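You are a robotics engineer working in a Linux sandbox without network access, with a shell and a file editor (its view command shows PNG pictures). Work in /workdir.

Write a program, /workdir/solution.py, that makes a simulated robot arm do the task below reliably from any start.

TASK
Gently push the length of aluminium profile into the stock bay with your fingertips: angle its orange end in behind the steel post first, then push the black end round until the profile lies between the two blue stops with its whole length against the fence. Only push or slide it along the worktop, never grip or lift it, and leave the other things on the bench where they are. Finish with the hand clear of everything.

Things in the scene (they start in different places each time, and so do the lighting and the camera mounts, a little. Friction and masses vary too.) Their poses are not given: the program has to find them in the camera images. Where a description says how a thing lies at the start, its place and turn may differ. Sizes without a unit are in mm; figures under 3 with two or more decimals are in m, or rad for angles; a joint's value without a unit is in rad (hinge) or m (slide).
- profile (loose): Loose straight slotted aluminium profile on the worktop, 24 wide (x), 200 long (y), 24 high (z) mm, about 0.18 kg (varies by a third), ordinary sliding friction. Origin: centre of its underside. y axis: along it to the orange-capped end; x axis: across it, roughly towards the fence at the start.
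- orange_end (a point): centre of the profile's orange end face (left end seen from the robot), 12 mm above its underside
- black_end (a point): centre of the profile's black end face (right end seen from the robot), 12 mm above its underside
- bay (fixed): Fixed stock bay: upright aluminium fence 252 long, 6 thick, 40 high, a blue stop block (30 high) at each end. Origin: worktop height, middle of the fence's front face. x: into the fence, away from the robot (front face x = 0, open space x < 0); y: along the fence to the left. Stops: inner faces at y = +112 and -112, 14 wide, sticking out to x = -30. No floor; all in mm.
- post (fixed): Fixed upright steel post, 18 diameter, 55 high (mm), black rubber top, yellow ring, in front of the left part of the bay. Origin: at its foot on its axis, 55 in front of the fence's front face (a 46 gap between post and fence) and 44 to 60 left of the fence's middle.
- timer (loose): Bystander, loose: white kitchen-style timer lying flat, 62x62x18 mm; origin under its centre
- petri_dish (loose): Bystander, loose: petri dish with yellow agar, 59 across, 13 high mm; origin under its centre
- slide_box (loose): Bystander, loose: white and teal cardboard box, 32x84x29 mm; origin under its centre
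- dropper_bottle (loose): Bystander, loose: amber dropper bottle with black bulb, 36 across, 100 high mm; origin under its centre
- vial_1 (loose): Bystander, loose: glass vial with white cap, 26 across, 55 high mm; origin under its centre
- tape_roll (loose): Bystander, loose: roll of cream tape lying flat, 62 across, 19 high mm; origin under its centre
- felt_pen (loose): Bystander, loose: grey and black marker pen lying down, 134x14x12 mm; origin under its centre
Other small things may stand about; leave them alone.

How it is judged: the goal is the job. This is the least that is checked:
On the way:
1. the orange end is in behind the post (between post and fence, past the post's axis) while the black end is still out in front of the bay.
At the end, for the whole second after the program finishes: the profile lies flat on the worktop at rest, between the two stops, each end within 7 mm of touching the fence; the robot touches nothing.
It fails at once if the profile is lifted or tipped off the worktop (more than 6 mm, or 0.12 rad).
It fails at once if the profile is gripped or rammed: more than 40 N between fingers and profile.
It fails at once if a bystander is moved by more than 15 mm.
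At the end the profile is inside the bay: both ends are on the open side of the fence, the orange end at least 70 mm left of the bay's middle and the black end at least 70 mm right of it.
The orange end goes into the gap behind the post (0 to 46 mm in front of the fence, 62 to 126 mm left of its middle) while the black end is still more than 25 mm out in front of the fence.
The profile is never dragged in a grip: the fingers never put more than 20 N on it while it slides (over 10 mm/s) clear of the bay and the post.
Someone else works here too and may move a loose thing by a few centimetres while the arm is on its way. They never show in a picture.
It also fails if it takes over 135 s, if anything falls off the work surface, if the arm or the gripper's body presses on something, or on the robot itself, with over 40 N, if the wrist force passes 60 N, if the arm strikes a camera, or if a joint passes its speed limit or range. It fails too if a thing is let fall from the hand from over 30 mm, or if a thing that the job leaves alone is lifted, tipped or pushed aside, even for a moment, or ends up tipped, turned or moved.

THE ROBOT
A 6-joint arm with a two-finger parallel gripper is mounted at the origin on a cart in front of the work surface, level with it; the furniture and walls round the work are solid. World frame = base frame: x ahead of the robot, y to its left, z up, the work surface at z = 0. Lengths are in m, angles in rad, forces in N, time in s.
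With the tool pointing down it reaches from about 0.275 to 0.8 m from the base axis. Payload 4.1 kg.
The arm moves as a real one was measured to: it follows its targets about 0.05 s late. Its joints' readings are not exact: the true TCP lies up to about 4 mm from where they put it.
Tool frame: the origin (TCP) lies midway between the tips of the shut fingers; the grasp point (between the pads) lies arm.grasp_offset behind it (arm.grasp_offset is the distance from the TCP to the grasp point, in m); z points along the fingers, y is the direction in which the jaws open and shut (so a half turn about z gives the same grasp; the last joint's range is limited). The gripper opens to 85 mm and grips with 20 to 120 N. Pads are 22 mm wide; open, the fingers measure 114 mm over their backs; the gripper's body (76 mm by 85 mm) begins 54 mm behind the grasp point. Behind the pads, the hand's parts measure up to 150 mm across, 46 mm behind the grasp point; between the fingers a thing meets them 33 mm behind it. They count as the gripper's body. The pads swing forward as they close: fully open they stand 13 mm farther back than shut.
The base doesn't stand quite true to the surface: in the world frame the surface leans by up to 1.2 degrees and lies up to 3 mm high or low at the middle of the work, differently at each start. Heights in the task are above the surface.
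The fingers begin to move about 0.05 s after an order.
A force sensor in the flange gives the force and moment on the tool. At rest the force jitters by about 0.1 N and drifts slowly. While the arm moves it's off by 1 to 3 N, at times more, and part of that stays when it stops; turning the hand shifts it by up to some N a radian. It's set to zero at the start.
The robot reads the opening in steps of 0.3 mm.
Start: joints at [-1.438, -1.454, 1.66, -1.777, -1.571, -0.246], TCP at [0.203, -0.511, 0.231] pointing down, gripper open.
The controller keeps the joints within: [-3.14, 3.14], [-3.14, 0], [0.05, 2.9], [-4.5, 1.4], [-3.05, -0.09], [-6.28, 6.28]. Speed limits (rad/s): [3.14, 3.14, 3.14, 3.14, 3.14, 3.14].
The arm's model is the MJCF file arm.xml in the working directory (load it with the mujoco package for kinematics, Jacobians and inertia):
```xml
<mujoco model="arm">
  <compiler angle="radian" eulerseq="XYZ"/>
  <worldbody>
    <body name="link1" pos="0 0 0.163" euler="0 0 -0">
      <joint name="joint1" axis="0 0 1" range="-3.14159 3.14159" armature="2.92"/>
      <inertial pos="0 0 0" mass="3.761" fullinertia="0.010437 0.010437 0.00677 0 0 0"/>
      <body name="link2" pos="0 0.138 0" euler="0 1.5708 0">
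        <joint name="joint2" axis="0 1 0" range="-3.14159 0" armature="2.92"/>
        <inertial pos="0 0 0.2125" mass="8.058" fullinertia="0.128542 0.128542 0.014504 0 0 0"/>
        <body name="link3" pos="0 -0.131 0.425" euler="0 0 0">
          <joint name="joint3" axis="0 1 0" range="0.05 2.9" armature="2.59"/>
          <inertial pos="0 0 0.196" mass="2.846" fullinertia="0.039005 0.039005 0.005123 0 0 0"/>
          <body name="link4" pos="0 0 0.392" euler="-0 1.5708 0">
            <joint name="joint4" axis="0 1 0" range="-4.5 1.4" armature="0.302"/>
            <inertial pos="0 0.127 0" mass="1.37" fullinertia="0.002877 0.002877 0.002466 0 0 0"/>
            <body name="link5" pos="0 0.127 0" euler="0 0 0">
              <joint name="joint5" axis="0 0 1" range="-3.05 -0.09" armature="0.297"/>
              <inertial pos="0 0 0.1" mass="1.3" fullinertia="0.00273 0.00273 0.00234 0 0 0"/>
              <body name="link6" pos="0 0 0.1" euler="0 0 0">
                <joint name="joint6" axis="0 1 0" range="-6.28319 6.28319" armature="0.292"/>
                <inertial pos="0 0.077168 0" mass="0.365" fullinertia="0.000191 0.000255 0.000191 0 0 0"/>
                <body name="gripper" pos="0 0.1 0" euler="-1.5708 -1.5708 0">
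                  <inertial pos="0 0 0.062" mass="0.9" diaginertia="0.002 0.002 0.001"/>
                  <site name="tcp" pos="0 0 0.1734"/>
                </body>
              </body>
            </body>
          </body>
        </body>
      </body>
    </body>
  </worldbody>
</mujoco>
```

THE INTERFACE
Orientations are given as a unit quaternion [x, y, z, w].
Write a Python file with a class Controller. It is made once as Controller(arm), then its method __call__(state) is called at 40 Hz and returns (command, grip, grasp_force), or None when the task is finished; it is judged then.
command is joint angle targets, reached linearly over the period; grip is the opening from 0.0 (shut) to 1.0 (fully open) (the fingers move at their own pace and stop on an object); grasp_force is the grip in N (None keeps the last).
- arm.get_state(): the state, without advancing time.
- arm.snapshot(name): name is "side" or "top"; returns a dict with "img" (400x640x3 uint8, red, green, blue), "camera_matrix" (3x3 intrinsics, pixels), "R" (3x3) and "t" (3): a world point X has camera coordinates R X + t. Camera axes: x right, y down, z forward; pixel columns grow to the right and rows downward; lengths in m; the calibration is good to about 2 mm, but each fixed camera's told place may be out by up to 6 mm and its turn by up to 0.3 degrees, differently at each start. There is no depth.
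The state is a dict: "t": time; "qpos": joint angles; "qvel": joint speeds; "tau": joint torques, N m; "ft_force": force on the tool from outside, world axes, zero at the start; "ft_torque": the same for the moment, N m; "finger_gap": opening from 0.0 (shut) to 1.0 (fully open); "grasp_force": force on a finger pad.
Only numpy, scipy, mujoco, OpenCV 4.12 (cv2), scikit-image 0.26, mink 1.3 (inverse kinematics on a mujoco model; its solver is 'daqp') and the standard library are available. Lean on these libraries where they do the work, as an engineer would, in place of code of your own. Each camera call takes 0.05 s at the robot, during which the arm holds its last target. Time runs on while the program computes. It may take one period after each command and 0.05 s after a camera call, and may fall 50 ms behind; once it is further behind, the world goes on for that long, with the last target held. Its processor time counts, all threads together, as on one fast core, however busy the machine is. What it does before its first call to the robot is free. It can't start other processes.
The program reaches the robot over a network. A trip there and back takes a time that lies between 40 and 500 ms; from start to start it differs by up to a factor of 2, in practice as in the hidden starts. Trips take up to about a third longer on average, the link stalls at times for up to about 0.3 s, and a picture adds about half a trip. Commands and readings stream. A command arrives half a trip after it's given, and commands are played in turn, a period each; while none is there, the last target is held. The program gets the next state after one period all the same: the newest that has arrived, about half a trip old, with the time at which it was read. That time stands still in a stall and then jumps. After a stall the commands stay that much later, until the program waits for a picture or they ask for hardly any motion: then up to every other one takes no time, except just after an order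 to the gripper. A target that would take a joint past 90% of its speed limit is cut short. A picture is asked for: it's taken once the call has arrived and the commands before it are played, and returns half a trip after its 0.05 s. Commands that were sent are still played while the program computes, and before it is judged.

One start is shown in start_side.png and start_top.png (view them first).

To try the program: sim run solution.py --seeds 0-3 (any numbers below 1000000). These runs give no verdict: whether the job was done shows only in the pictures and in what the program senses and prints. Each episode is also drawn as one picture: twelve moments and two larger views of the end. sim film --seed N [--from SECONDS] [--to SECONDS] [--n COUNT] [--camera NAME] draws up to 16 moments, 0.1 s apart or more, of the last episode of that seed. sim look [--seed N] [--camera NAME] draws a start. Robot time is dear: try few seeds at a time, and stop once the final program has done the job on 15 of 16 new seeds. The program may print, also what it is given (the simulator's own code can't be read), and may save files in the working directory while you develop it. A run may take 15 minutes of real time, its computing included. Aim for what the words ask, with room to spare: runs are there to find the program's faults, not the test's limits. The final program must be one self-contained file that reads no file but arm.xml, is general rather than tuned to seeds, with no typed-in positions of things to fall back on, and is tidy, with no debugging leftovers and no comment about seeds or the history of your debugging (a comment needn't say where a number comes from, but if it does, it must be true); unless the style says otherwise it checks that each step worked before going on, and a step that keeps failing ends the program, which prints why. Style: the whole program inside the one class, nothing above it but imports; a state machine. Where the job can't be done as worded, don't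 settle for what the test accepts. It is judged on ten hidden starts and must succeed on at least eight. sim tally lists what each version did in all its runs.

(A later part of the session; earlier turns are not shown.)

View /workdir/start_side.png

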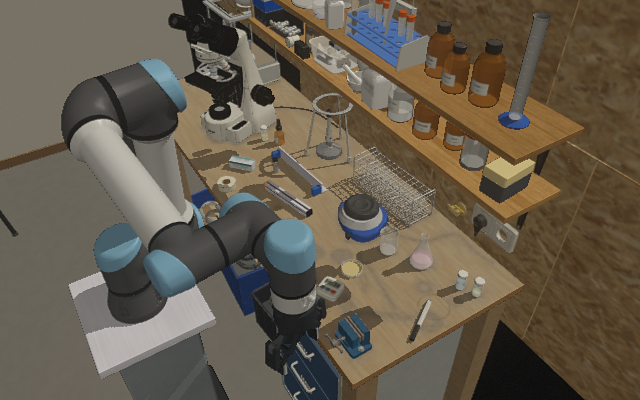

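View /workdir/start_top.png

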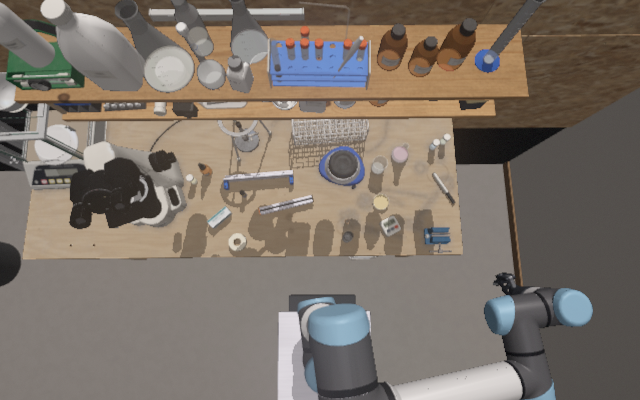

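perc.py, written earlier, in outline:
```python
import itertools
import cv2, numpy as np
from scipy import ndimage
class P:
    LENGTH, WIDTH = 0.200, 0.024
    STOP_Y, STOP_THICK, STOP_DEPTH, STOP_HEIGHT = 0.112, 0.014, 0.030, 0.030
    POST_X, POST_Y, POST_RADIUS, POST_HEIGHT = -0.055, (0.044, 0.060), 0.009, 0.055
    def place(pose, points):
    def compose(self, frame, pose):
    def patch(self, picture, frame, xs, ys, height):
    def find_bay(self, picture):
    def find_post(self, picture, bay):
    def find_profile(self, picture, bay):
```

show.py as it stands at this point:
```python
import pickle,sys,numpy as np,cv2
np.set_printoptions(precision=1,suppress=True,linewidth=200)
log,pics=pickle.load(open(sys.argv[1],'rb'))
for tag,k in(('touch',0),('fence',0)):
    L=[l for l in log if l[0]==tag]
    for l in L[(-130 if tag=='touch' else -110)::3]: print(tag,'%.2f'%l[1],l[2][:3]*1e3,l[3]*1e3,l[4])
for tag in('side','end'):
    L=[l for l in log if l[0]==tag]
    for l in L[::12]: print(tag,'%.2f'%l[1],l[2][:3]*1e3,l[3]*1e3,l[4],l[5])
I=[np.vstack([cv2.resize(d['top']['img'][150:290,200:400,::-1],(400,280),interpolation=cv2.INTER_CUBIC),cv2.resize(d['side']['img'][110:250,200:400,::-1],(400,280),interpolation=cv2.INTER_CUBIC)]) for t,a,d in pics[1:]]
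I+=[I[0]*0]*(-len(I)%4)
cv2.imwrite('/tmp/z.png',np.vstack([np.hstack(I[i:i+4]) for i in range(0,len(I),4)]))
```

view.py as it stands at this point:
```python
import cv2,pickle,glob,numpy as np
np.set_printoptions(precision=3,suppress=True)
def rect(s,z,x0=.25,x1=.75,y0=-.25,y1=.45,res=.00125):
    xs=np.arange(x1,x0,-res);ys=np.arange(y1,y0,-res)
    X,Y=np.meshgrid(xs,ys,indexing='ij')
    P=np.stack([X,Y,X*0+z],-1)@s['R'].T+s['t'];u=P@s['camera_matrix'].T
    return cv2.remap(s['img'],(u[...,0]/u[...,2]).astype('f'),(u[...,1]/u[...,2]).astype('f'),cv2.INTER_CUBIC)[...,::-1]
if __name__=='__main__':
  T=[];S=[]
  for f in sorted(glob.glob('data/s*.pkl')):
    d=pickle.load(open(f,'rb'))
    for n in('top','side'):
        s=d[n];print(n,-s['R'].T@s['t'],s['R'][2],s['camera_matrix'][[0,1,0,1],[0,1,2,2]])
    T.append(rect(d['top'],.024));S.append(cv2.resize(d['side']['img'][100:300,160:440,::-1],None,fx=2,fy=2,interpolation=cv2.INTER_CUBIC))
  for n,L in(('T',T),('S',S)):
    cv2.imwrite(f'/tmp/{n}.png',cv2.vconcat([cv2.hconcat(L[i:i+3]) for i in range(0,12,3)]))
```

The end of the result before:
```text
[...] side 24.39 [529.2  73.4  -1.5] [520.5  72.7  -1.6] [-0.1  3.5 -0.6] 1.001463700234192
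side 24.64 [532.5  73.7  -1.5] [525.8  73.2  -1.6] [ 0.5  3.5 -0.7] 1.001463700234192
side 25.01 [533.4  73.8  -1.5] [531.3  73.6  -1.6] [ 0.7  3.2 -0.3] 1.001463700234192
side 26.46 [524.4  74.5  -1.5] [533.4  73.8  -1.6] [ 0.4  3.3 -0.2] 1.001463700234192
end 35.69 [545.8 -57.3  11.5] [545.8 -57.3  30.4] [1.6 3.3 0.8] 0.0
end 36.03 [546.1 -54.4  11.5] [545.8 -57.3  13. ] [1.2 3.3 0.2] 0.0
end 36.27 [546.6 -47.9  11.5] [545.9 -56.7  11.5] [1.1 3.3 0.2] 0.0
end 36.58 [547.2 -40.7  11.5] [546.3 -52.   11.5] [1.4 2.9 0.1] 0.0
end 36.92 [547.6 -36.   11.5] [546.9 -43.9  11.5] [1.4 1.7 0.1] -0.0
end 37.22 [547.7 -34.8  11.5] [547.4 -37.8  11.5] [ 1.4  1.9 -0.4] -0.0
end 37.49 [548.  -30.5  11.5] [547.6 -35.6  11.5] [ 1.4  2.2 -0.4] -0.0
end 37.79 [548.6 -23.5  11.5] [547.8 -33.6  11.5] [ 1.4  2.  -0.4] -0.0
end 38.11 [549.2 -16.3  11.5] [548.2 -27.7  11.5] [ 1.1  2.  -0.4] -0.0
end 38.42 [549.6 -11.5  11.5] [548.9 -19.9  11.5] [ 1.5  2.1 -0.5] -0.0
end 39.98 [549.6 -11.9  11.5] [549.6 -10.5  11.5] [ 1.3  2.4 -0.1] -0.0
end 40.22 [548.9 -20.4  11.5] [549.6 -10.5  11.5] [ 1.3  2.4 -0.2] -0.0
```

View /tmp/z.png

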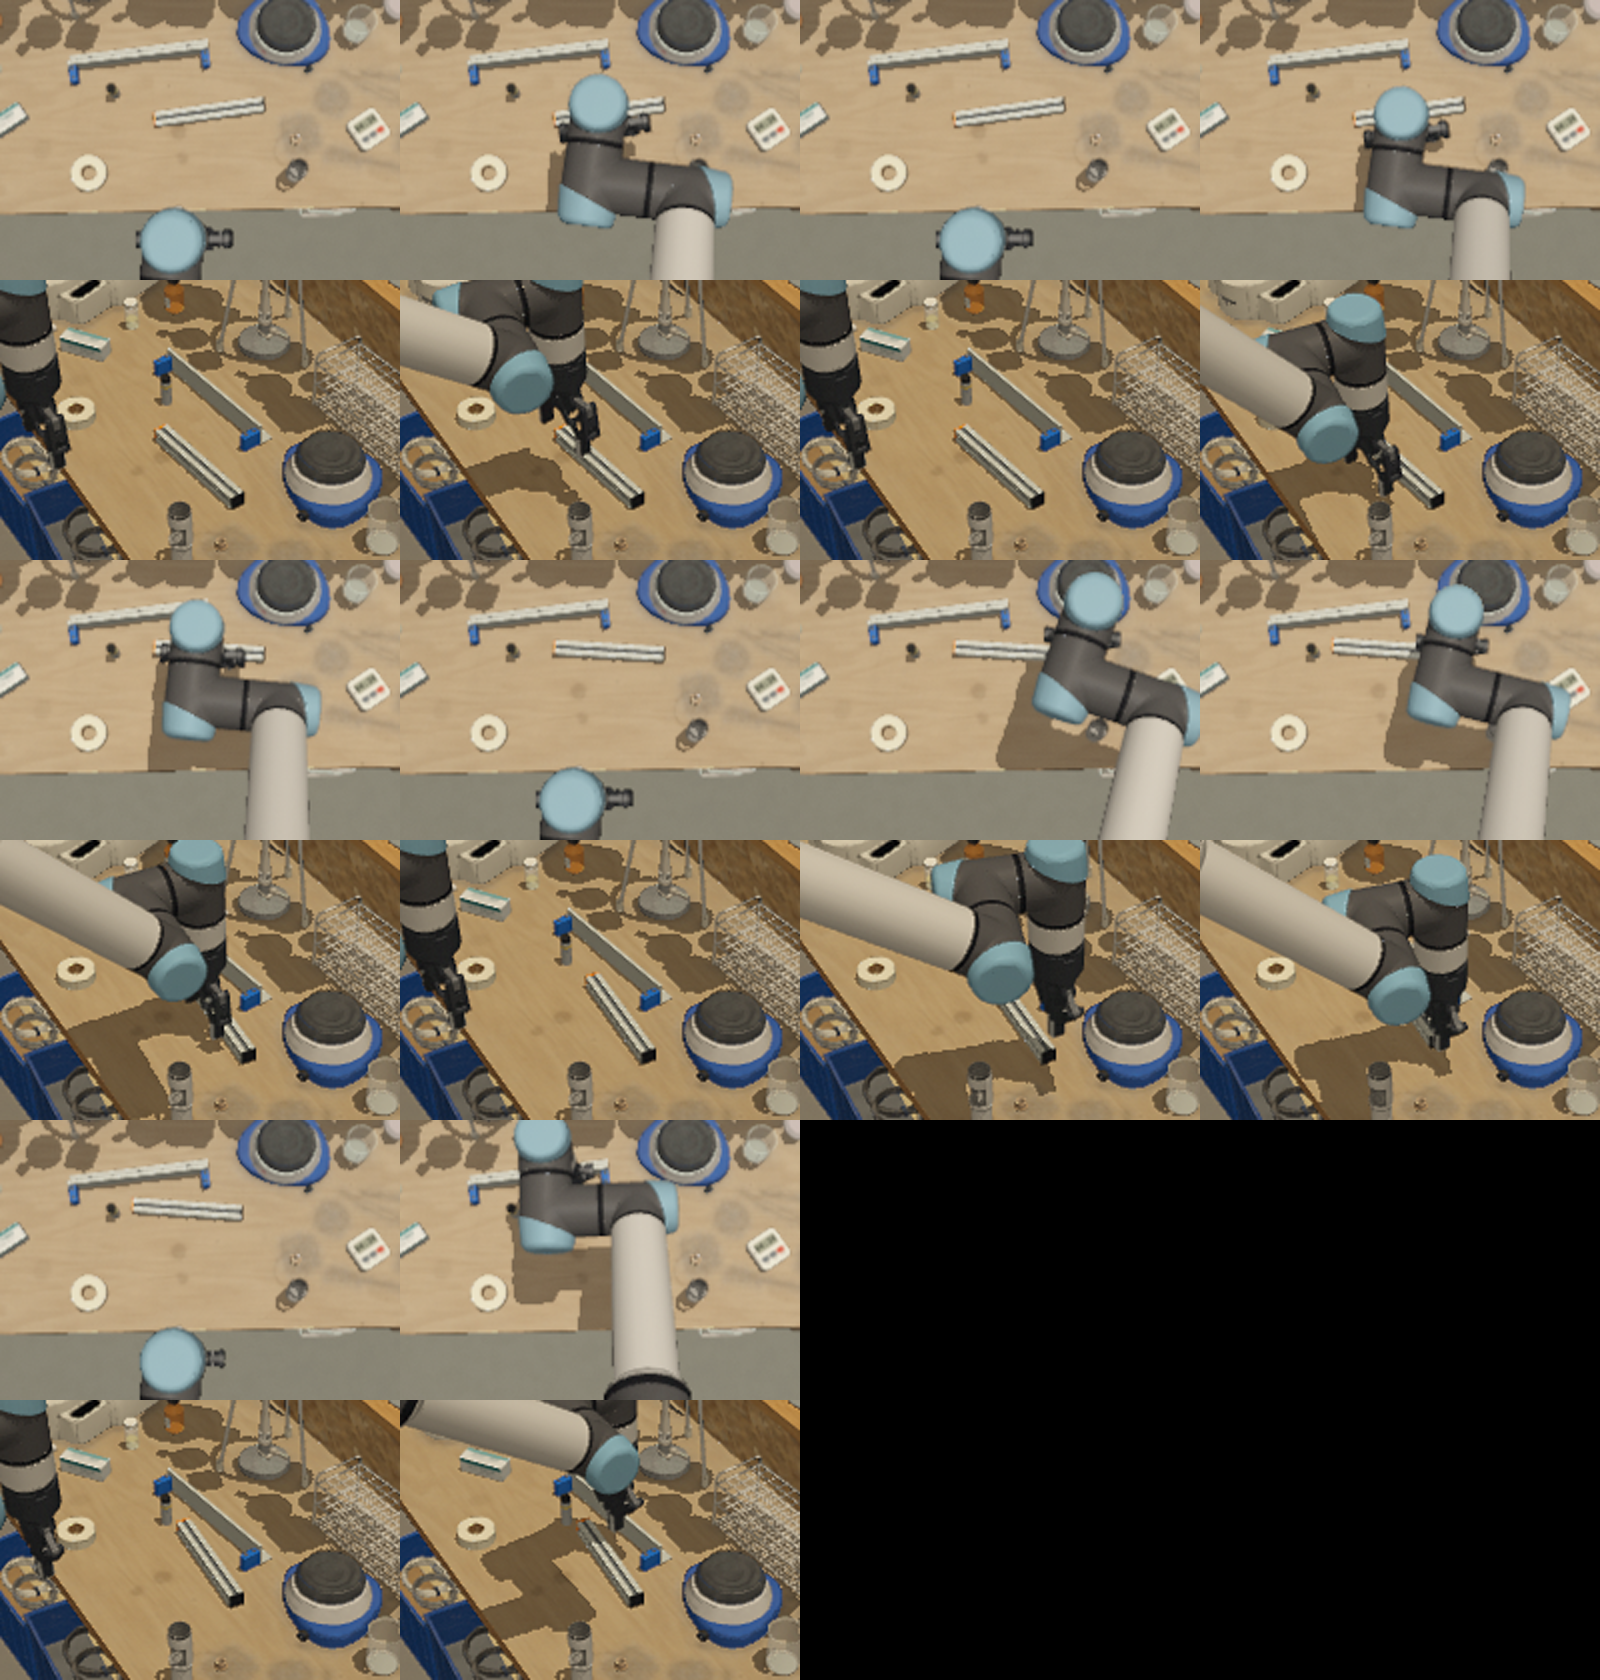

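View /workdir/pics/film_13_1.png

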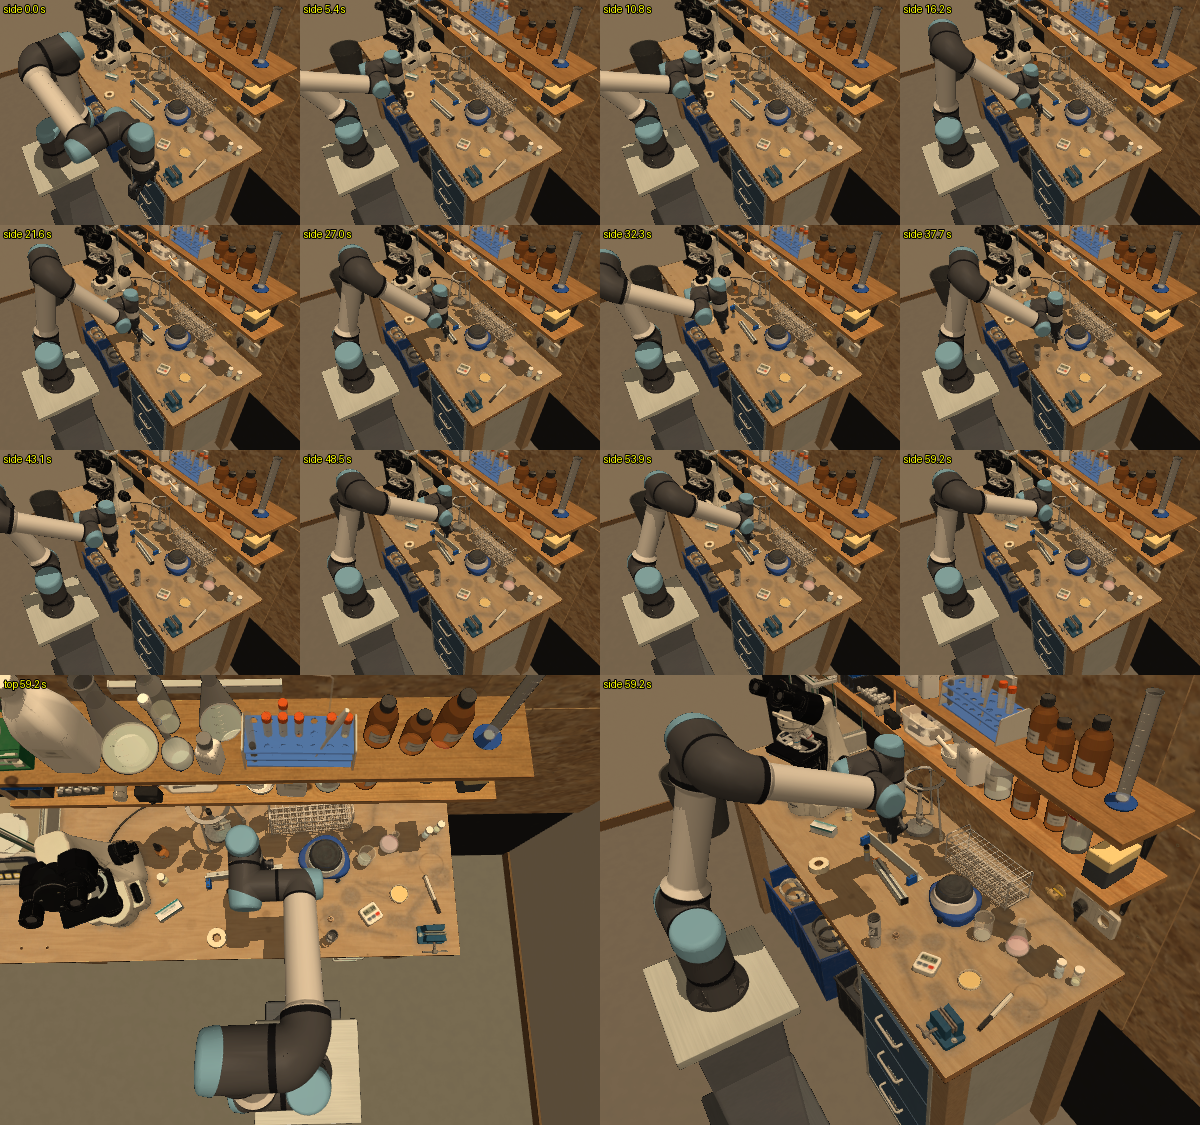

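```bash
cd /workdir; cat > t.py <<'E'
import pickle,cv2,numpy as np,glob
from perc import P
log,pics=pickle.load(open('data/e012.pkl','rb'))
d=pics[1][2];O=[]
for n,box in(('side',(250,190,410,290)),('top',(270,140,430,240+10))):
    s=d[n];x0,y0,x1,y1=box;y1=y0+110
    im=cv2.resize(s['img'][y0:y1,x0:x1,::-1],None,fx=6,fy=6,interpolation=cv2.INTER_CUBIC)
    for c in((.405,-.085),(.665,-.07)):
      for z in(0,.05,.1):
        u=s['camera_matrix']@(s['R']@[*c,z]+s['t']);u=(u[:2]/u[2]-[x0,y0]+.5)*6
        cv2.circle(im,tuple(u.astype(int)),3,(0,0,255),-1)
    O.append(im)
cv2.imwrite('/tmp/z.png',np.vstack(O))
p=P();L=[]
for f in sorted(glob.glob('data/s*.pkl')):
    pic=pickle.load(open(f,'rb'))['top']
    l=np.log(p.patch(pic,np.zeros(3),np.arange(.75,.3,-.0015),np.arange(.5,-.25,-.0015),.012))
    l=cv2.GaussianBlur(l,(0,0),1.5)
    c=np.dstack([l[...,0]-l[...,2],2*(l[...,0]-l[...,1])]);m=np.median(c.reshape(-1,2),0)
    dd=np.linalg.norm(c-m,axis=2)
    im=np.repeat((dd*600).clip(0,255)[...,None],3,2).astype('uint8');im[dd>.17,2]=255;im[dd>.17,0]=0
    L.append(im)
cv2.imwrite('/tmp/y.png',cv2.vconcat([cv2.hconcat(L[i:i+3]) for i in range(0,12,3)]))
E
python t.py
```

View /tmp/z.png

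View /tmp/y.png

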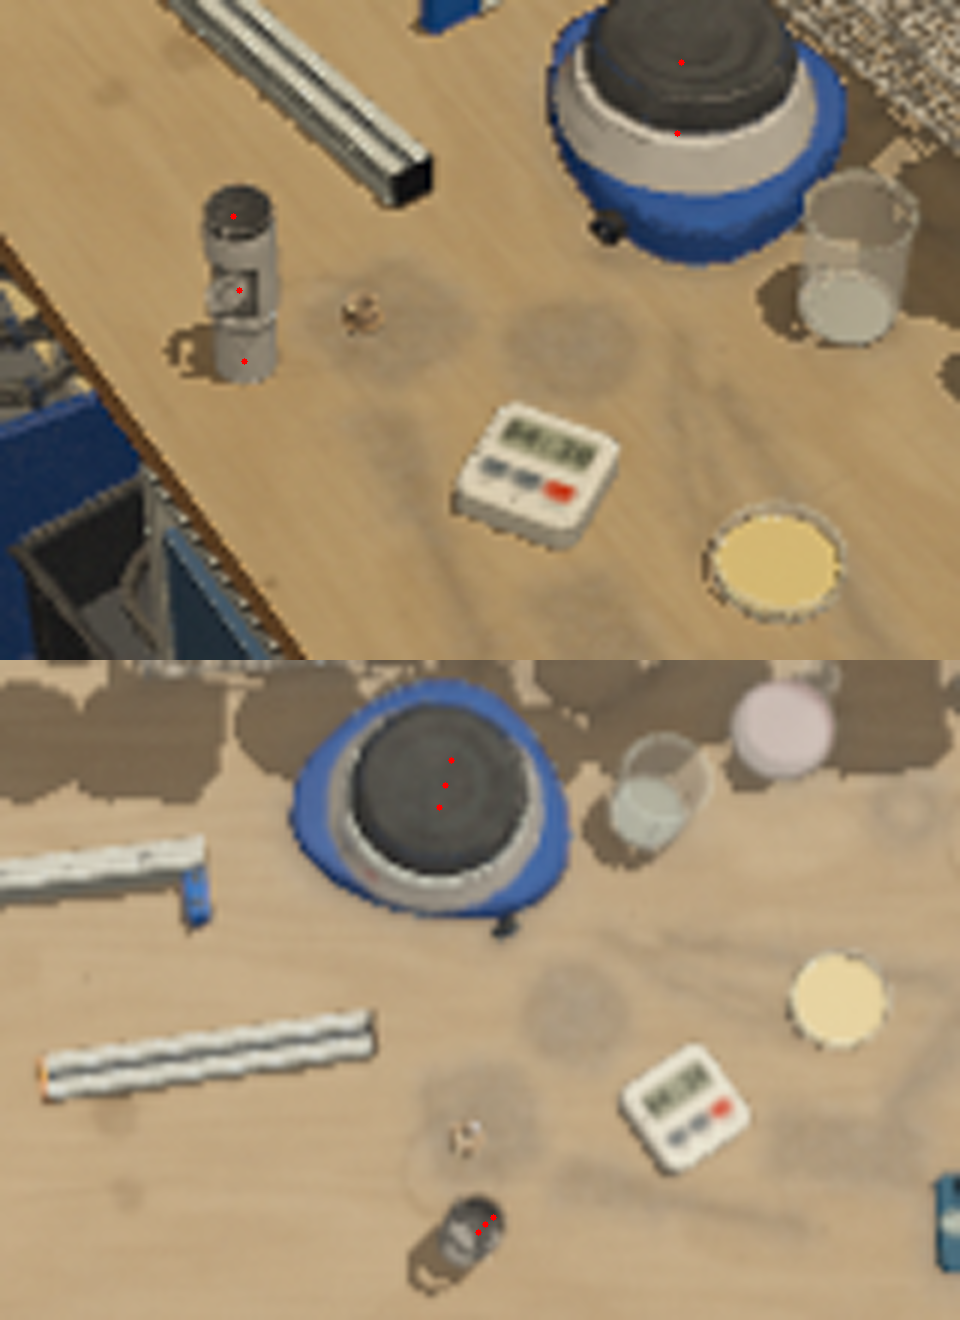

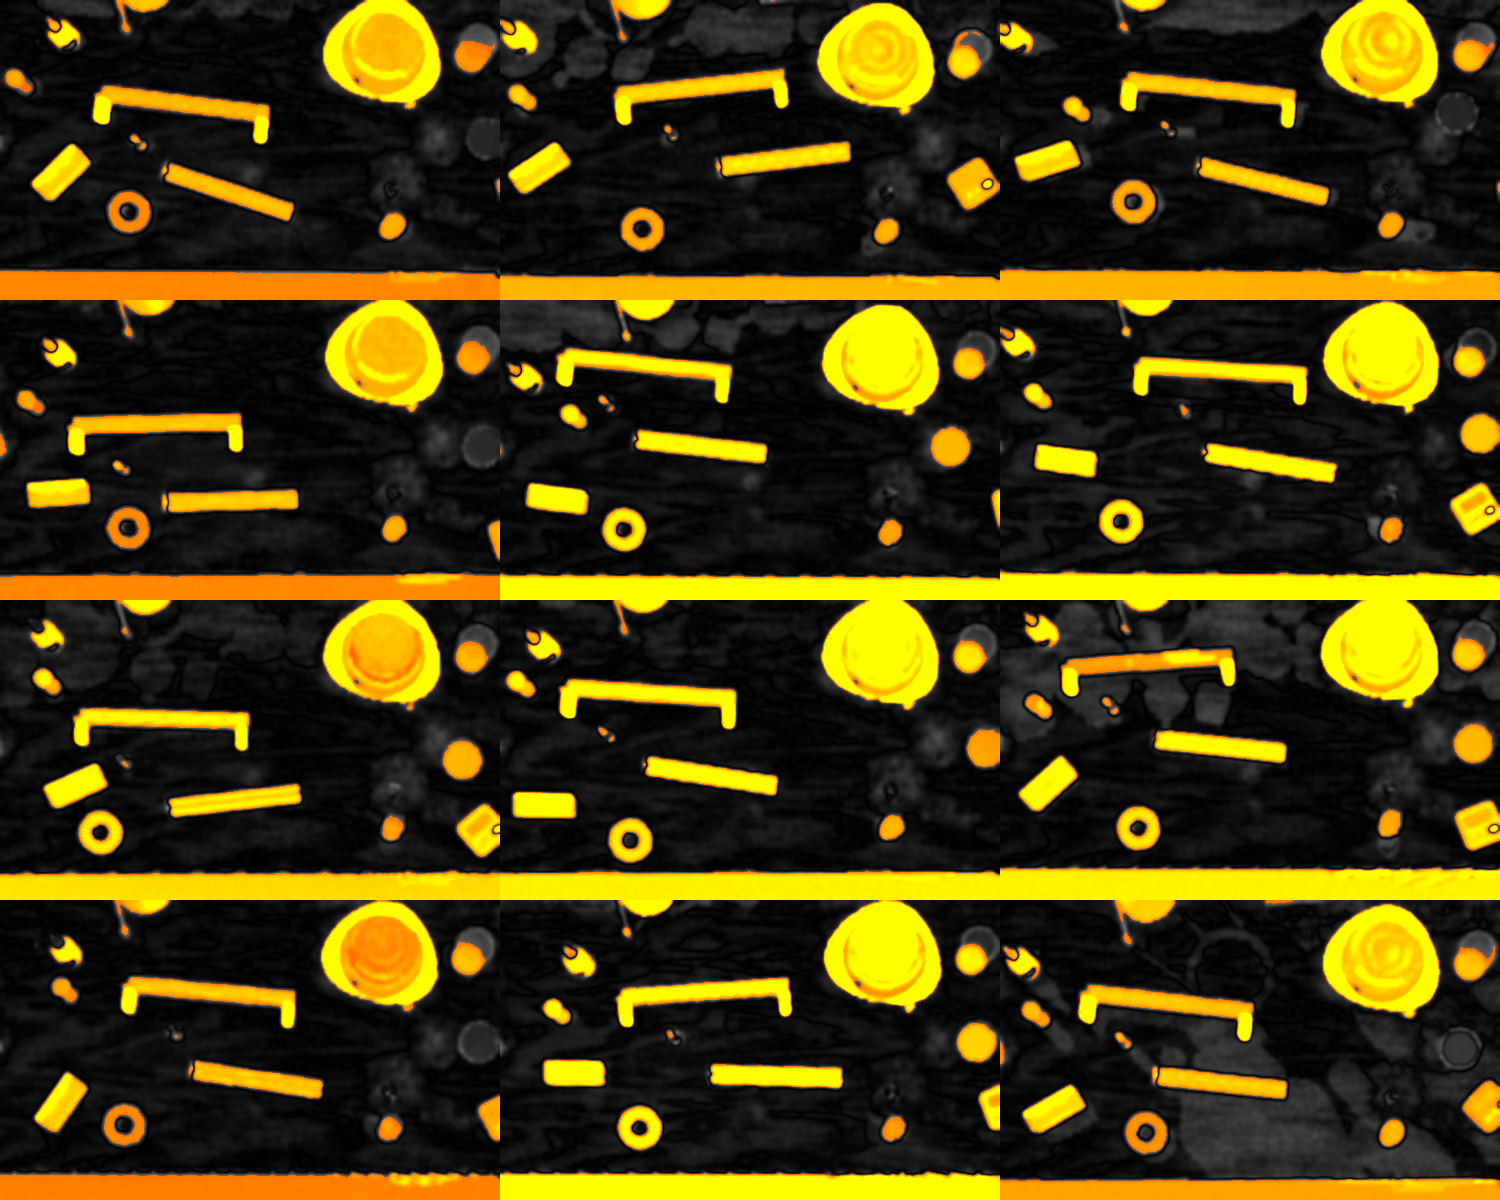

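```bash
cd /workdir; cat > solution.py <<'E'
import itertools
from collections import Counter
from types import SimpleNamespace

import cv2
import mink
import mujoco
import numpy as np
from scipy import ndimage


class Controller:
    """Pushes the profile into the stock bay with the fingertips, looking after every push.

    The pushes are:
      line up  open fingers on the long side, onto a slanting line that passes behind the post
      slide    shut fingers on the black end, along that line until the orange end is in
      swing    shut fingers beside the black end, round until the fence is felt
      make room  a nudge to the right or away from the bay, if lining up is not yet possible

    The camera and the arm disagree by up to a centimetre or so. The first push in each direction
    therefore stops short, and where it leaves the profile tells what the disagreement is.

    Planar poses are (x, y, yaw), in the bay's frame unless said otherwise. Each state of the
    machine is a generator that yields once per control period and returns the next state's name.
    """

    PERIOD = 0.025

    # The things, from the task's description.
    LENGTH, WIDTH = 0.200, 0.024
    STOP_Y, STOP_THICK, STOP_DEPTH, STOP_HEIGHT = 0.112, 0.014, 0.030, 0.030
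    POST_X, POST_Y_RANGE, POST_RADIUS, POST_HEIGHT = -0.055, (0.044, 0.060), 0.009, 0.055
    PAD_WIDTH, FINGER_THICK, STROKE, PAD_SWING = 0.022, 0.0145, 0.085, 0.013

    # Where the slide ends: the line to it passes about midway between the post and the right stop.
    ENTRY = np.array([-0.0325, 0.0, np.radians(-10)])
    RAIL_LENGTH = 0.194     # bright part of the profile, between its caps
    FIRST_DOUBT = 0.015     # allowance for camera against arm until it has been measured
    STANDOFF = 0.008        # the fingers come down this far from the profile, plus the doubt
    SEAT_ZONE = 0.004       # the swing creeps from this far before the fence
    FLUSH = 0.003           # largest gap to the fence, as seen, that counts as none

    TIP_HEIGHT, HOVER_HEIGHT, TRAVEL_HEIGHT, LOOK_RADIUS = 0.012, 0.045, 0.125, 0.32
    TRAVEL_SPEED, LOWER_SPEED, PUSH_SPEED, CREEP_SPEED = 0.30, 0.04, 0.025, 0.0015
    CREEP_LEAD = 0.0005     # how far the target may run ahead of the last reading when creeping
    BUMP_FORCE, SEAT_FORCE = 9.0, 4.0
    MAX_TRIES, LAST_START = 5, 115.0

    def __init__(self, arm):
        self.arm = arm
        model = mujoco.MjModel.from_xml_path("arm.xml")
        self.commanded, self.measured = mink.Configuration(model), mink.Configuration(model)
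        self.tcp_task = mink.FrameTask("tcp", "site", position_cost=1.0, orientation_cost=1.0)
        self.state = None
        self.target = None          # commanded TCP (x, y, z, yaw) in the world
        self.opening = 1.0

        self.bay = self.post = self.fixtures = self.clutter = self.profile = self.look_pose = None
        self.offset = np.zeros(2)                   # a place as seen, less the same place as felt
        self.doubt = np.full(2, self.FIRST_DOUBT)   # across the profile and along it
        self.push = None            # the push in hand
        self.finished_push = None   # a push whose result has yet to be looked at
        self.fence_felt = False
        self.tries = Counter()
        self.reason = ""

        self.states = {
            "survey": self.survey, "look": self.look, "plan": self.plan,
            "approach": self.approach, "lower": self.lower, "shove": self.shove,
            "seat": self.seat, "withdraw": self.withdraw, "retract": self.retract,
        }
        self.phase = "survey"
        self.running = self.survey()

    def __call__(self, state):
        self.state = state
        while self.phase in self.states:
            try:
                next(self.running)
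                return self.commanded.q, self.opening, 20.0
            except StopIteration as end:
                self.phase = end.value
                if self.phase in self.states:
                    self.running = self.states[self.phase]()
        print(f"{self.phase}: {self.reason}")
        return None

    # ------------------------------------------------------------------ states

    def survey(self):
        """Find the bay and the post, then bring the hand round to wait in front of them."""
        self.commanded.update(self.state["qpos"])
        tcp = self.commanded.get_transform_frame_to_world("tcp", "site")
        axes = tcp.rotation().as_matrix()
        self.target = np.append(tcp.translation(), np.arctan2(axes[1, 0], axes[0, 0]))

        picture = self.arm.snapshot("top")
        self.bay = self.find_bay(picture)
        if self.bay is None:
            yield from self.wait(0.5)
            return self.retry("finding the bay", "survey")
        self.post = self.find_post(picture)
        self.fixtures = self.outline_fixtures()

        bearing = np.arctan2(self.bay[1], self.bay[0])
        self.look_pose = np.array([self.LOOK_RADIUS * np.cos(bearing),
                                   self.LOOK_RADIUS * np.sin(bearing), self.TRAVEL_HEIGHT, 0.0])
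        yield from self.move([*self.look_pose[:2], self.target[2], 0.0], 1.5 * self.TRAVEL_SPEED)
        return "retract"

    def retract(self):
        """Take the hand up and out of the camera's view of the work."""
        if self.target[2] < self.TRAVEL_HEIGHT:
            yield from self.move(self.at_height(self.TRAVEL_HEIGHT), self.TRAVEL_SPEED / 2)
        yield from self.move(self.look_pose, self.TRAVEL_SPEED)
        return "look"

    def look(self):
        """Locate the profile and whatever else lies about, and learn from the last push."""
        yield from self.wait(0.1)
        picture = self.arm.snapshot("top")
        seen = self.find_profile(picture)
        if seen is None:
            return self.retry("finding the profile", "look")
        if self.finished_push is not None:
            self.calibrate(self.finished_push, seen)
            self.finished_push = None
        self.profile = seen
        self.clutter = self.find_clutter(picture)
        return "plan"

    def plan(self):
        """Finish if the profile is home; otherwise choose the next push."""
        yield
        gaps = -self.ends(self.profile)[:, 0] - self.WIDTH / 2
        if self.fence_felt and gaps.max() < self.FLUSH and self.tucked_in():
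            self.reason = "the profile lies against the fence, between the stops"
            return "done"
        if self.state["t"] > self.LAST_START:
            return self.give_up("there is no time for another push")
        self.push = next(filter(self.has_room, self.possible_pushes()), None)
        if self.push is None:
            return self.give_up("no push is clear of the bay, the post and the other things")
        return self.retry(self.push.name, "approach")

    def approach(self):
        """Hover just above the push's start and check that the profile has not been moved."""
        self.opening = self.push.opening
        self.fence_felt = False
        yield from self.move(self.hand(self.push.start, self.TRAVEL_HEIGHT), self.TRAVEL_SPEED)
        yield from self.move(self.hand(self.push.start, self.HOVER_HEIGHT), self.TRAVEL_SPEED / 2)
        if not self.still_in_place(self.arm.snapshot("top")):
            print("the profile is not where it was: looking again")
            return "retract"
        return "lower"

    def lower(self):
        """Bring the fingertips down beside the profile."""
        yield from self.settle()
        if abs(self.state["finger_gap"] - self.opening) > 0.1:
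            print("the fingers did not reach their opening")
            return "retract"
        down = self.hand(self.push.start, self.TIP_HEIGHT)
        if not (yield from self.move(down, self.LOWER_SPEED, guarded=True)):
            print("the fingers met something on the way down")
            return "retract"
        return "shove"

    def shove(self):
        """Make the push, stopping if it meets more than sliding friction."""
        end = self.hand(self.push.end, self.TIP_HEIGHT)
        if not (yield from self.move(end, self.PUSH_SPEED, guarded=True)):
            print(f"{self.push.name}: the push met resistance")
            return "withdraw"
        self.finished_push = self.push
        return "seat" if self.push.name == "swing" else "withdraw"

    def seat(self):
        """Creep on until the fence pushes back. The small lead keeps network delay harmless."""
        yield from self.settle()
        inward = np.array([np.cos(self.bay[2]), np.sin(self.bay[2]), 0.0])
        origin, first, tare = self.target, self.tcp(), self.state["ft_force"]
        depth = 0.0
        for _ in range(round(15.0 / self.PERIOD)):
            self.fence_felt = (tare - self.state["ft_force"]) @ inward > self.SEAT_FORCE
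            if self.fence_felt or depth > 2.5 * self.SEAT_ZONE:
                break
            if depth < (self.tcp() - first) @ inward + self.CREEP_LEAD:
                depth += self.CREEP_SPEED * self.PERIOD
            self.aim(origin + depth * np.append(inward, 0.0))
            yield
        return "withdraw"

    def withdraw(self):
        """Back away from the profile, so that the fingers do not brush it as they rise."""
        away = self.place([0.0, 0.0, self.bay[2]], -self.STANDOFF * self.push.direction)
        yield from self.move(self.target + [*away, 0.0, 0.0], self.PUSH_SPEED)
        return "retract"

    def retry(self, step, then):
        """Count one more try at a step; go on to the state `then` unless it has had too many."""
        self.tries[step] += 1
        if self.tries[step] > self.MAX_TRIES:
            return self.give_up(f"'{step}' did not succeed in {self.MAX_TRIES} tries")
        return then

    def give_up(self, reason):
        self.reason = reason
        return "failed"

    # ---------------------------------------------------------------- planning

    def possible_pushes(self):
        """The pushes that would help from the profile's present pose, best first."""
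        pose = self.profile
        half_length, half_width = self.LENGTH / 2, self.WIDTH / 2
        at_side = half_width + self.PAD_WIDTH / 2
        at_end = half_length + self.FINGER_THICK

        if self.tucked_in():
            grasp_y = -0.02 if abs(pose[2]) < np.radians(4) else -0.055
            flush = np.array([-half_width, pose[1], 0.0])
            yield self.make_push("swing", flush, (-at_side, grasp_y), (1, 0), short=self.SEAT_ZONE)
            return

        slid = self.compose(pose, [0.0, (self.ENTRY[1] - pose[1]) / np.cos(pose[2]), 0.0])
        orange, black = self.ends(slid)
        past_post = self.behind_post(self.ends(pose)[0])
        threads = (self.behind_post(orange) and orange[0] < -half_width + 0.004
                   and black[0] < -self.STOP_DEPTH - half_width + 0.004)
        if threads and not self.doubt[0]:
            if self.room_for_profile(slid, self.fixtures) > (0.0 if past_post else 0.005):
                yield self.make_push("slide", slid, (0.0, -at_end), (0, 1))

        across, along = self.locate(self.ENTRY, pose[:2])
        overshoot = self.locate(self.ENTRY, self.ends(pose)[1])[0]
        if overshoot > 0.004:
            swung_out = pose - [overshoot / 2 + 0.005, 0.0, (overshoot + 0.01) / self.LENGTH]
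            yield self.make_push("make room", swung_out, (at_side, -0.08), (-1, 0))
            return

        for slant, opening in itertools.product(np.radians([0, 10, 20]), (1.0, 0.6, 0.3)):
            drift = across * np.tan(slant - (pose[2] - self.ENTRY[2]) / 2)
            lined_up = self.compose(self.ENTRY, [0.0, along + drift, 0.0])
            if self.room_for_profile(lined_up, self.fixtures) > 0.006:
                yield self.make_push("line up", lined_up, (-at_side, 0.0), (1, 0), opening)

        if not past_post:
            excess = self.ends(pose)[0, 1] - (self.post[1] - 0.035)
            moved_right = self.compose(pose, [0.0, -max(excess, 0.01) - self.doubt[1], 0.0])
            yield self.make_push("make room", moved_right, (0.0, at_end), (0, -1))

    def make_push(self, name, goal, contact, way, opening=0.0, short=None):
        """A push of the profile to `goal`, the jaws always in line with its length.

        `contact` (where the hand is) and `way` (how it pushes) are in the profile's frame.
        The hand stops `short` of the goal, by default by the doubt in that direction.
        """
        contact, way = np.array(contact), np.array(way)
        axis = int(np.argmax(abs(way)))
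        short = self.doubt[axis] if short is None else short
        behind = contact - way * (self.doubt[axis] + self.STANDOFF)
        return SimpleNamespace(
            name=name, opening=opening, axis=axis, goal=goal,
            direction=self.place([0.0, 0.0, goal[2]], way),
            start=self.compose(self.profile, [*behind, 0.0]),
            end=self.compose(goal, [*(contact - way * short), 0.0]),
            expected=self.compose(goal, [*(-way * short), 0.0]))

    def has_room(self, push):
        """Whether the fingers keep clear of everything, and the profile of the other things."""
        fingers = np.array([self.PAD_WIDTH / 2, push.opening * self.STROKE / 2 + self.FINGER_THICK])
        obstacles = np.vstack([self.fixtures, self.clutter])
        return (self.swept_gap(push.start, push.end, fingers + self.doubt, obstacles) > 0.001
                and self.room_for_profile(push.goal, self.clutter) > 0.002)

    def calibrate(self, push, seen):
        """Having been pushed squarely, the profile marks where the fingers really stopped."""
        if push.name not in ("line up", "slide"):
            return
        moved = (seen - self.profile)[:2] @ push.direction
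        miss = (seen - push.expected)[:2] @ push.direction
        square = abs(seen[2] - push.expected[2]) < np.radians(2.5)
        if moved > 0.003 and square and abs(miss) < self.doubt[push.axis] + 0.006:
            self.offset += miss * push.direction
            self.doubt[push.axis] = 0.0
        elif self.doubt[push.axis]:
            self.doubt[push.axis] = max(self.doubt[push.axis] - 0.005, 0.002)

    def behind_post(self, point):
        return point[0] > self.post[0] and point[1] > self.post[1]

    def tucked_in(self):
        """Whether the orange end is behind the post and the black end would pass the right stop."""
        orange, black = self.ends(self.profile)
        return self.behind_post(orange) and black[1] > -self.STOP_Y + 0.007

    def room_for_profile(self, goal, obstacles):
        return self.swept_gap(self.profile, goal, (self.WIDTH / 2, self.LENGTH / 2), obstacles)

    def outline_fixtures(self):
        """Points round the post and the two stops."""
        turn = np.linspace(0, 2 * np.pi, 24)
        post = self.post + self.POST_RADIUS * np.stack([np.cos(turn), np.sin(turn)], 1)
        stops = [(x, side * y) for x in np.linspace(-self.STOP_DEPTH, 0, 11) for side in (1, -1)
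                 for y in self.STOP_Y + np.linspace(0, self.STOP_THICK, 3)]
        return np.vstack([post, stops])

    # ---------------------------------------------------------------- geometry

    @staticmethod
    def place(pose, points):
        """Points given in the frame `pose`, in that frame's parent."""
        c, s = np.cos(pose[2]), np.sin(pose[2])
        return np.asarray(points) @ np.array([[c, s], [-s, c]]) + pose[:2]

    def locate(self, pose, points):
        """The inverse of place."""
        return self.place([0.0, 0.0, -pose[2]], points - pose[:2])

    def compose(self, frame, pose):
        return np.append(self.place(frame, pose[:2]), frame[2] + pose[2])

    def ends(self, pose):
        """The orange end and the black end of a profile at `pose`."""
        return self.place(pose, [[0.0, self.LENGTH / 2], [0.0, -self.LENGTH / 2]])

    def gaps(self, pose, half_size, points):
        """Signed distances of points from a rectangle."""
        outside = abs(self.locate(pose, points)) - half_size
        return np.linalg.norm(outside.clip(min=0), axis=1) + outside.max(1).clip(max=0)

    def swept_gap(self, start, end, half_size, points):
        """The least distance from the points of a rectangle that moves from start to end."""
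        return min(self.gaps(pose, half_size, points).min(initial=np.inf)
                   for pose in np.linspace(start, end, 30))

    # ------------------------------------------------------------------ vision

    def patch(self, picture, frame, xs, ys, height):
        """The picture resampled on a level grid laid out in `frame`, a pose in the world."""
        grid = self.place(frame, np.stack(np.meshgrid(xs, ys, indexing="ij"), -1))
        points = np.dstack([grid, np.full(grid.shape[:2], height)])
        rays = (points @ picture["R"].T + picture["t"]) @ picture["camera_matrix"].T
        pixels = (rays[..., :2] / rays[..., 2:]).astype(np.float32)
        return cv2.remap(picture["img"].astype(np.float32), pixels, None, cv2.INTER_LINEAR) + 1.0

    def find_bay(self, picture):
        """The bay's pose in the world, from the pair of blue blobs that are spaced like the stops."""
        step = 0.001
        xs, ys = np.arange(0.275, 0.8, step), np.arange(-0.6, 0.6, step)
        rgb = self.patch(picture, np.zeros(3), xs, ys, self.STOP_HEIGHT / 2)
        blueness = (rgb[..., 2] - rgb[..., 0]) / (rgb[..., 2] + rgb[..., 0])
        labels, _ = ndimage.label(blueness > 0.10)
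        blobs = []
        for index, box in enumerate(ndimage.find_objects(labels), 1):
            inside = labels[box] == index
            if 200 < inside.sum() < 1400:
                core = inside & (blueness[box] > 0.4 * np.percentile(blueness[box][inside], 80))
                rows, columns = np.nonzero(core)
                blobs.append(np.array([xs[box[0]][rows].mean(), ys[box[1]][columns].mean()]))

        bay, least_misfit = None, 0.008
        for right, left in itertools.permutations(blobs, 2):
            span = left - right
            yaw = np.arctan2(-span[0], span[1])
            misfit = abs(np.linalg.norm(span) - 2 * self.STOP_Y - self.STOP_THICK)
            if abs(yaw) < np.pi / 4 and misfit < least_misfit:
                least_misfit = misfit
                bay = self.compose(np.append((left + right) / 2, yaw), [self.STOP_DEPTH / 2, 0, 0])
        return bay

    def find_post(self, picture):
        """The post's place, from its black top."""
        low, high = self.POST_Y_RANGE
        xs = self.POST_X + np.linspace(-0.006, 0.006, 13)
        ys = np.arange(low - 0.016, high + 0.016, 0.0005)
        grey = self.patch(picture, self.bay, xs, ys, self.POST_HEIGHT).mean((0, 2))
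        darkest = ys[np.argmin(ndimage.uniform_filter1d(np.log(grey), 28))]
        return np.array([self.POST_X, np.clip(darkest, low, high)])

    def find_profile(self, picture):
        """The profile's pose, from the dark slot between two bright rails on its top, or None."""
        step = 0.0025
        xs, ys = np.arange(-0.28, 0.04, step), np.arange(-0.36, 0.22, step)
        light = np.log(self.patch(picture, self.bay, xs, ys, self.WIDTH)[..., 2])
        grid = np.stack(np.meshgrid(*[np.arange(-41, 42) * step] * 2, indexing="ij"), -1)
        best, pose = -np.inf, None
        for yaw in np.radians(np.arange(-45, 45.1, 1.5)):
            across, along = np.moveaxis(self.locate(np.array([0, 0, yaw]), grid), -1, 0)
            stripes = [(1 - abs(across - at) / 0.0035).clip(min=0) * (abs(along) < self.RAIL_LENGTH / 2)
                       for at in (0.0, -0.008, 0.008)]
            slot, near, far = [cv2.filter2D(light, -1, stripe / stripe.sum()) for stripe in stripes]
            score = (np.minimum(near, far) - slot)[xs < -self.WIDTH / 4]
            if score.max() > best:
                row, column = np.unravel_index(score.argmax(), score.shape)
                best, pose = score.max(), np.array([xs[row], ys[column], yaw])

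        for _ in range(3):
            pose = self.compose(pose, [0.0, self.end_shift(picture, pose), 0.0])
            stations = np.linspace(-0.0825, 0.0825, 12)
            centres, clear = self.slot_centres(picture, pose, stations)
            if clear.sum() < 9:
                return None
            slope, shift = np.polyfit(stations[clear], centres[clear], 1)
            pose = self.compose(pose, [shift, 0.0, -slope])
        return pose

    def slot_centres(self, picture, pose, stations):
        """Where the slot lies across the profile at each station, and whether it shows clearly."""
        across = np.linspace(-0.010, 0.010, 41)
        along = np.add.outer(stations, np.linspace(-0.007, 0.007, 8)).ravel()
        blue = self.patch(picture, self.compose(self.bay, pose), across, along, self.WIDTH)[..., 2]
        cuts = blue.reshape(len(across), len(stations), -1).mean(2)
        rails = np.minimum(cuts[across < -0.003].max(0), cuts[across > 0.003].max(0))
        depth = (1 - cuts / rails) * (abs(across) < 0.007)[:, None]
        weight = (depth - 0.15).clip(min=0)
        return across @ weight / (weight.sum(0) + 1e-9), depth.max(0) > 0.2

    def rail_light(self, picture, pose, along):
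        """The blue light from the two rails; both caps and the worktop give less."""
        across = np.array([-0.009, -0.007, -0.005, 0.005, 0.007, 0.009])
        return self.patch(picture, self.compose(self.bay, pose), across, along, self.WIDTH)[..., 2].mean(0)

    def end_shift(self, picture, pose):
        """How far along its length the profile is from `pose`, going by both ends of its rails."""
        step = 0.0005
        along = np.arange(-0.125, 0.125, step)
        slope = ndimage.gaussian_filter1d(np.log(self.rail_light(picture, pose, along)), 4, order=1)
        span = round(self.RAIL_LENGTH / step)
        return along[np.argmax(slope[:-span] - slope[span:])] + self.RAIL_LENGTH / 2

    def still_in_place(self, picture):
        """Whether either end shows where it was last seen; the arm hides much of the rest."""
        for side in (1, -1):
            centres, clear = self.slot_centres(picture, self.profile, np.array([side * 0.086]))
            beside_end = side * (self.RAIL_LENGTH / 2 + np.array([-0.006, 0.003]))
            rail, cap = self.rail_light(picture, self.profile, beside_end)
            if clear[0] and abs(centres[0]) < 0.003 and rail > 1.2 * cap:
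                return True
        return False

    def find_clutter(self, picture):
        """Points on the other things: whatever lacks the worktop's hue, which shadows keep."""
        step = 0.002
        xs, ys = np.arange(0.275, 0.8, step), self.bay[1] + np.arange(-0.4, 0.25, step)
        colour = cv2.GaussianBlur(np.log(self.patch(picture, np.zeros(3), xs, ys, self.TIP_HEIGHT)), (0, 0), 1.2)
        hue = np.dstack([colour[..., 0] - colour[..., 2], 2 * (colour[..., 0] - colour[..., 1])])
        odd = np.linalg.norm(hue - np.median(hue, (0, 1)), axis=2) > 0.17
        labels, _ = ndimage.label(ndimage.binary_opening(odd, np.ones((4, 4))))
        off_bench = labels[0]
        rows, columns = np.nonzero((labels > 0) & ~np.isin(labels, off_bench))
        points = self.locate(self.bay, np.stack([xs[rows], ys[columns]], 1))

        bay_half = self.STOP_Y + self.STOP_THICK
        known = [(self.profile, (self.WIDTH / 2, self.LENGTH / 2), 0.010),
                 (np.append(self.post, 0.0), (0.0, 0.0), 0.026),
                 (np.array([0.012, 0.0, 0.0]), (0.012, bay_half), 0.014)]
        known += [(np.array([0.0, y, 0.0]), (self.STOP_DEPTH, self.STOP_THICK), 0.010) for y in (bay_half, -bay_half)]
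        for pose, half_size, margin in known:
            points = points[self.gaps(pose, half_size, points) > margin]
        return points

    # ------------------------------------------------------------------ motion

    def hand(self, pose, tip_height):
        """The TCP target that puts the fingertips at a pose in the bay's frame, at a height."""
        x, y, yaw = self.compose(self.bay, pose - np.append(self.offset, 0.0))
        return np.array([x, y, tip_height - self.PAD_SWING * self.opening ** 2, yaw])

    def at_height(self, z):
        return np.array([*self.target[:2], z, self.target[3]])

    def tcp(self):
        self.measured.update(self.state["qpos"])
        return self.measured.get_transform_frame_to_world("tcp", "site").translation()

    def aim(self, target):
        """Set the joint targets for a TCP target (x, y, z, yaw), the tool pointing down."""
        self.target = target
        turn = mink.SO3.from_z_radians(target[3]) @ mink.SO3.from_x_radians(np.pi)
        self.tcp_task.set_target(mink.SE3.from_rotation_and_translation(turn, target[:3]))
        for _ in range(2):
            velocity = mink.solve_ik(self.commanded, [self.tcp_task], self.PERIOD, "daqp", 1e-9)
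            self.commanded.integrate_inplace(velocity, self.PERIOD)

    def move(self, goal, top_speed, guarded=False):
        """Move smoothly in a straight line. A guarded move stops at a bump and returns False."""
        origin, change = self.target, np.asarray(goal) - self.target
        duration = max(np.pi / 2 * np.linalg.norm(change[:3]) / top_speed, 1.5 * abs(change[3]), 0.4)
        tare = self.state["ft_force"]
        for angle in np.linspace(0, np.pi, round(duration / self.PERIOD) + 1)[1:]:
            if guarded and np.linalg.norm(self.state["ft_force"] - tare) > self.BUMP_FORCE:
                return False
            self.aim(origin + change * (1 - np.cos(angle)) / 2)
            yield
        return True

    def settle(self):
        """Wait, for two seconds at most, until the readings show the arm at rest on its target."""
        for _ in range(round(2.0 / self.PERIOD)):
            yield
            if np.linalg.norm(self.tcp() - self.target[:3]) < 0.0003 and abs(self.state["qvel"]).max() < 0.01:
                return

    def wait(self, seconds):
        for _ in range(round(seconds / self.PERIOD)):
            yield
E
cat > devtail.py <<'E'

import pickle, os
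Base=Controller
class Controller(Base):
    def __init__(s, arm):
        s.pics=[];s.log=[];s.peak={}
        class A:
            def snapshot(_,n):
                p=arm.snapshot(n);s.pics.append((s.phase,None if s.profile is None else s.profile.copy(),p));return p
        Base.__init__(s,A());s.last=None;s.f0=np.zeros(3)
    def __call__(s,st):
        r=Base.__call__(s,st);f=lambda p:np.round(p*[1e3,1e3,57.3],1)
        s.log.append((s.phase,st['t'],s.target.copy(),st['qpos'],st['ft_force']))
        if s.phase!=s.last:
            if s.phase=='lower': s.f0=st['ft_force']
            if s.phase=='plan': print('%.1f'%st['t'],'seen',f(s.profile),'off',np.round(s.offset*1e3,1),'peak %.1f'%s.peak.pop(0,0),end=' ')
            if s.phase=='approach': print('|',s.push.name,s.push.opening,'exp',f(s.push.expected))
            if s.last=='seat': print('  seat',s.fence_felt,'%.1f mm'%(1e3*np.linalg.norm((s.target-s.hand(s.push.end,s.TIP_HEIGHT))[:2])))
            if s.last=='survey': print('bay',f(s.bay),'post',s.post)
            s.last=s.phase
        if s.phase in('lower','shove','seat','withdraw'): s.peak[0]=max(s.peak.get(0,0),np.linalg.norm(st['ft_force']-s.f0))
        if r is None: pickle.dump((s.log,s.pics,s.bay,s.post),open('data/r_%d_%d.pkl'%(s.bay[0]*1e3,s.bay[1]*1e3),'wb'))
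        return r
E
cat > off.py <<'E'
import glob,pickle,time,numpy as np
from solution import Controller
np.set_printoptions(precision=1,suppress=True,linewidth=200)
for f in sorted(glob.glob('data/s*.pkl')):
    c=Controller(None);pic=pickle.load(open(f,'rb'))['top']
    c.bay=c.find_bay(pic);c.post=c.find_post(pic);c.fixtures=c.outline_fixtures();t=time.process_time()
    c.profile=c.find_profile(pic);c.clutter=c.find_clutter(pic);p=next(filter(c.has_room,c.possible_pushes()))
    k=[1e3,1e3,57.3];print(c.bay*k,c.post*1e3,c.profile*k,c.still_in_place(pic),p.name,p.opening,p.goal*k,len(c.clutter),'%.2f'%(time.process_time()-t))
E
python off.py
```

```text
[584.  225.8  -6.9] [-55.   57.5] [-113.2  -83.4  -11.4] True line up 1.0 [-49.3 -95.5 -10. ] 9980 0.53
[610.2 198.6   6. ] [-55.   49.5] [-111.3 -114.     1. ] True line up 1.0 [ -53.4 -118.6  -10. ] 11033 0.53
[606.8 185.8  -5.7] [-55.   54.5] [-121.   -93.9   -8.1] True line up 1.0 [ -51.  -105.1  -10. ] 9215 0.53
[554.5 266.2   1.6] [-55.   49.5] [-109.6 -111.    -0.2] True line up 1.0 [ -53. -116.  -10.] 10196 0.53
[642.8 282.7  -5.8] [-55.  48.] [-104.1  -95.5   -0.8] True line up 1.0 [ -50.2 -100.6  -10. ] 10281 0.53
[636.1 168.5  -3.3] [-55.  48.] [-126.7  -81.    -6.1] True line up 1.0 [-48.7 -92.1 -10. ] 11087 0.54
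[561.7 257.4  -1.7] [-55.   51.5] [-109.6 -112.5    8.1] True line up 1.0 [ -52.5 -113.4  -10. ] 10592 0.52
[600.1 276.2  -3.9] [-55.  55.] [-107.7 -101.    -4.9] True line up 1.0 [ -51.6 -108.3  -10. ] 10032 0.40
[649.1 277.6   4.3] [-55.   58.5] [-126.5  -98.1  -10.5] True line up 1.0 [ -52.2 -111.6  -10. ] 10487 0.39
[603.1 186.1  -5.2] [-55.   44.5] [-116.   -82.5   -3.6] True line up 1.0 [-48.5 -90.5 -10. ] 10200 0.39
[602.8 193.2   4. ] [-55.   49.5] [-124.5  -98.    -5.7] True line up 1.0 [ -51.6 -108.1  -10. ] 9802 0.52
[587.5 249.1  -6.3] [-55.  57.] [-103.   -92.5    0.4] True line up 1.0 [-49.6 -97.  -10. ] 11747 0.57
```

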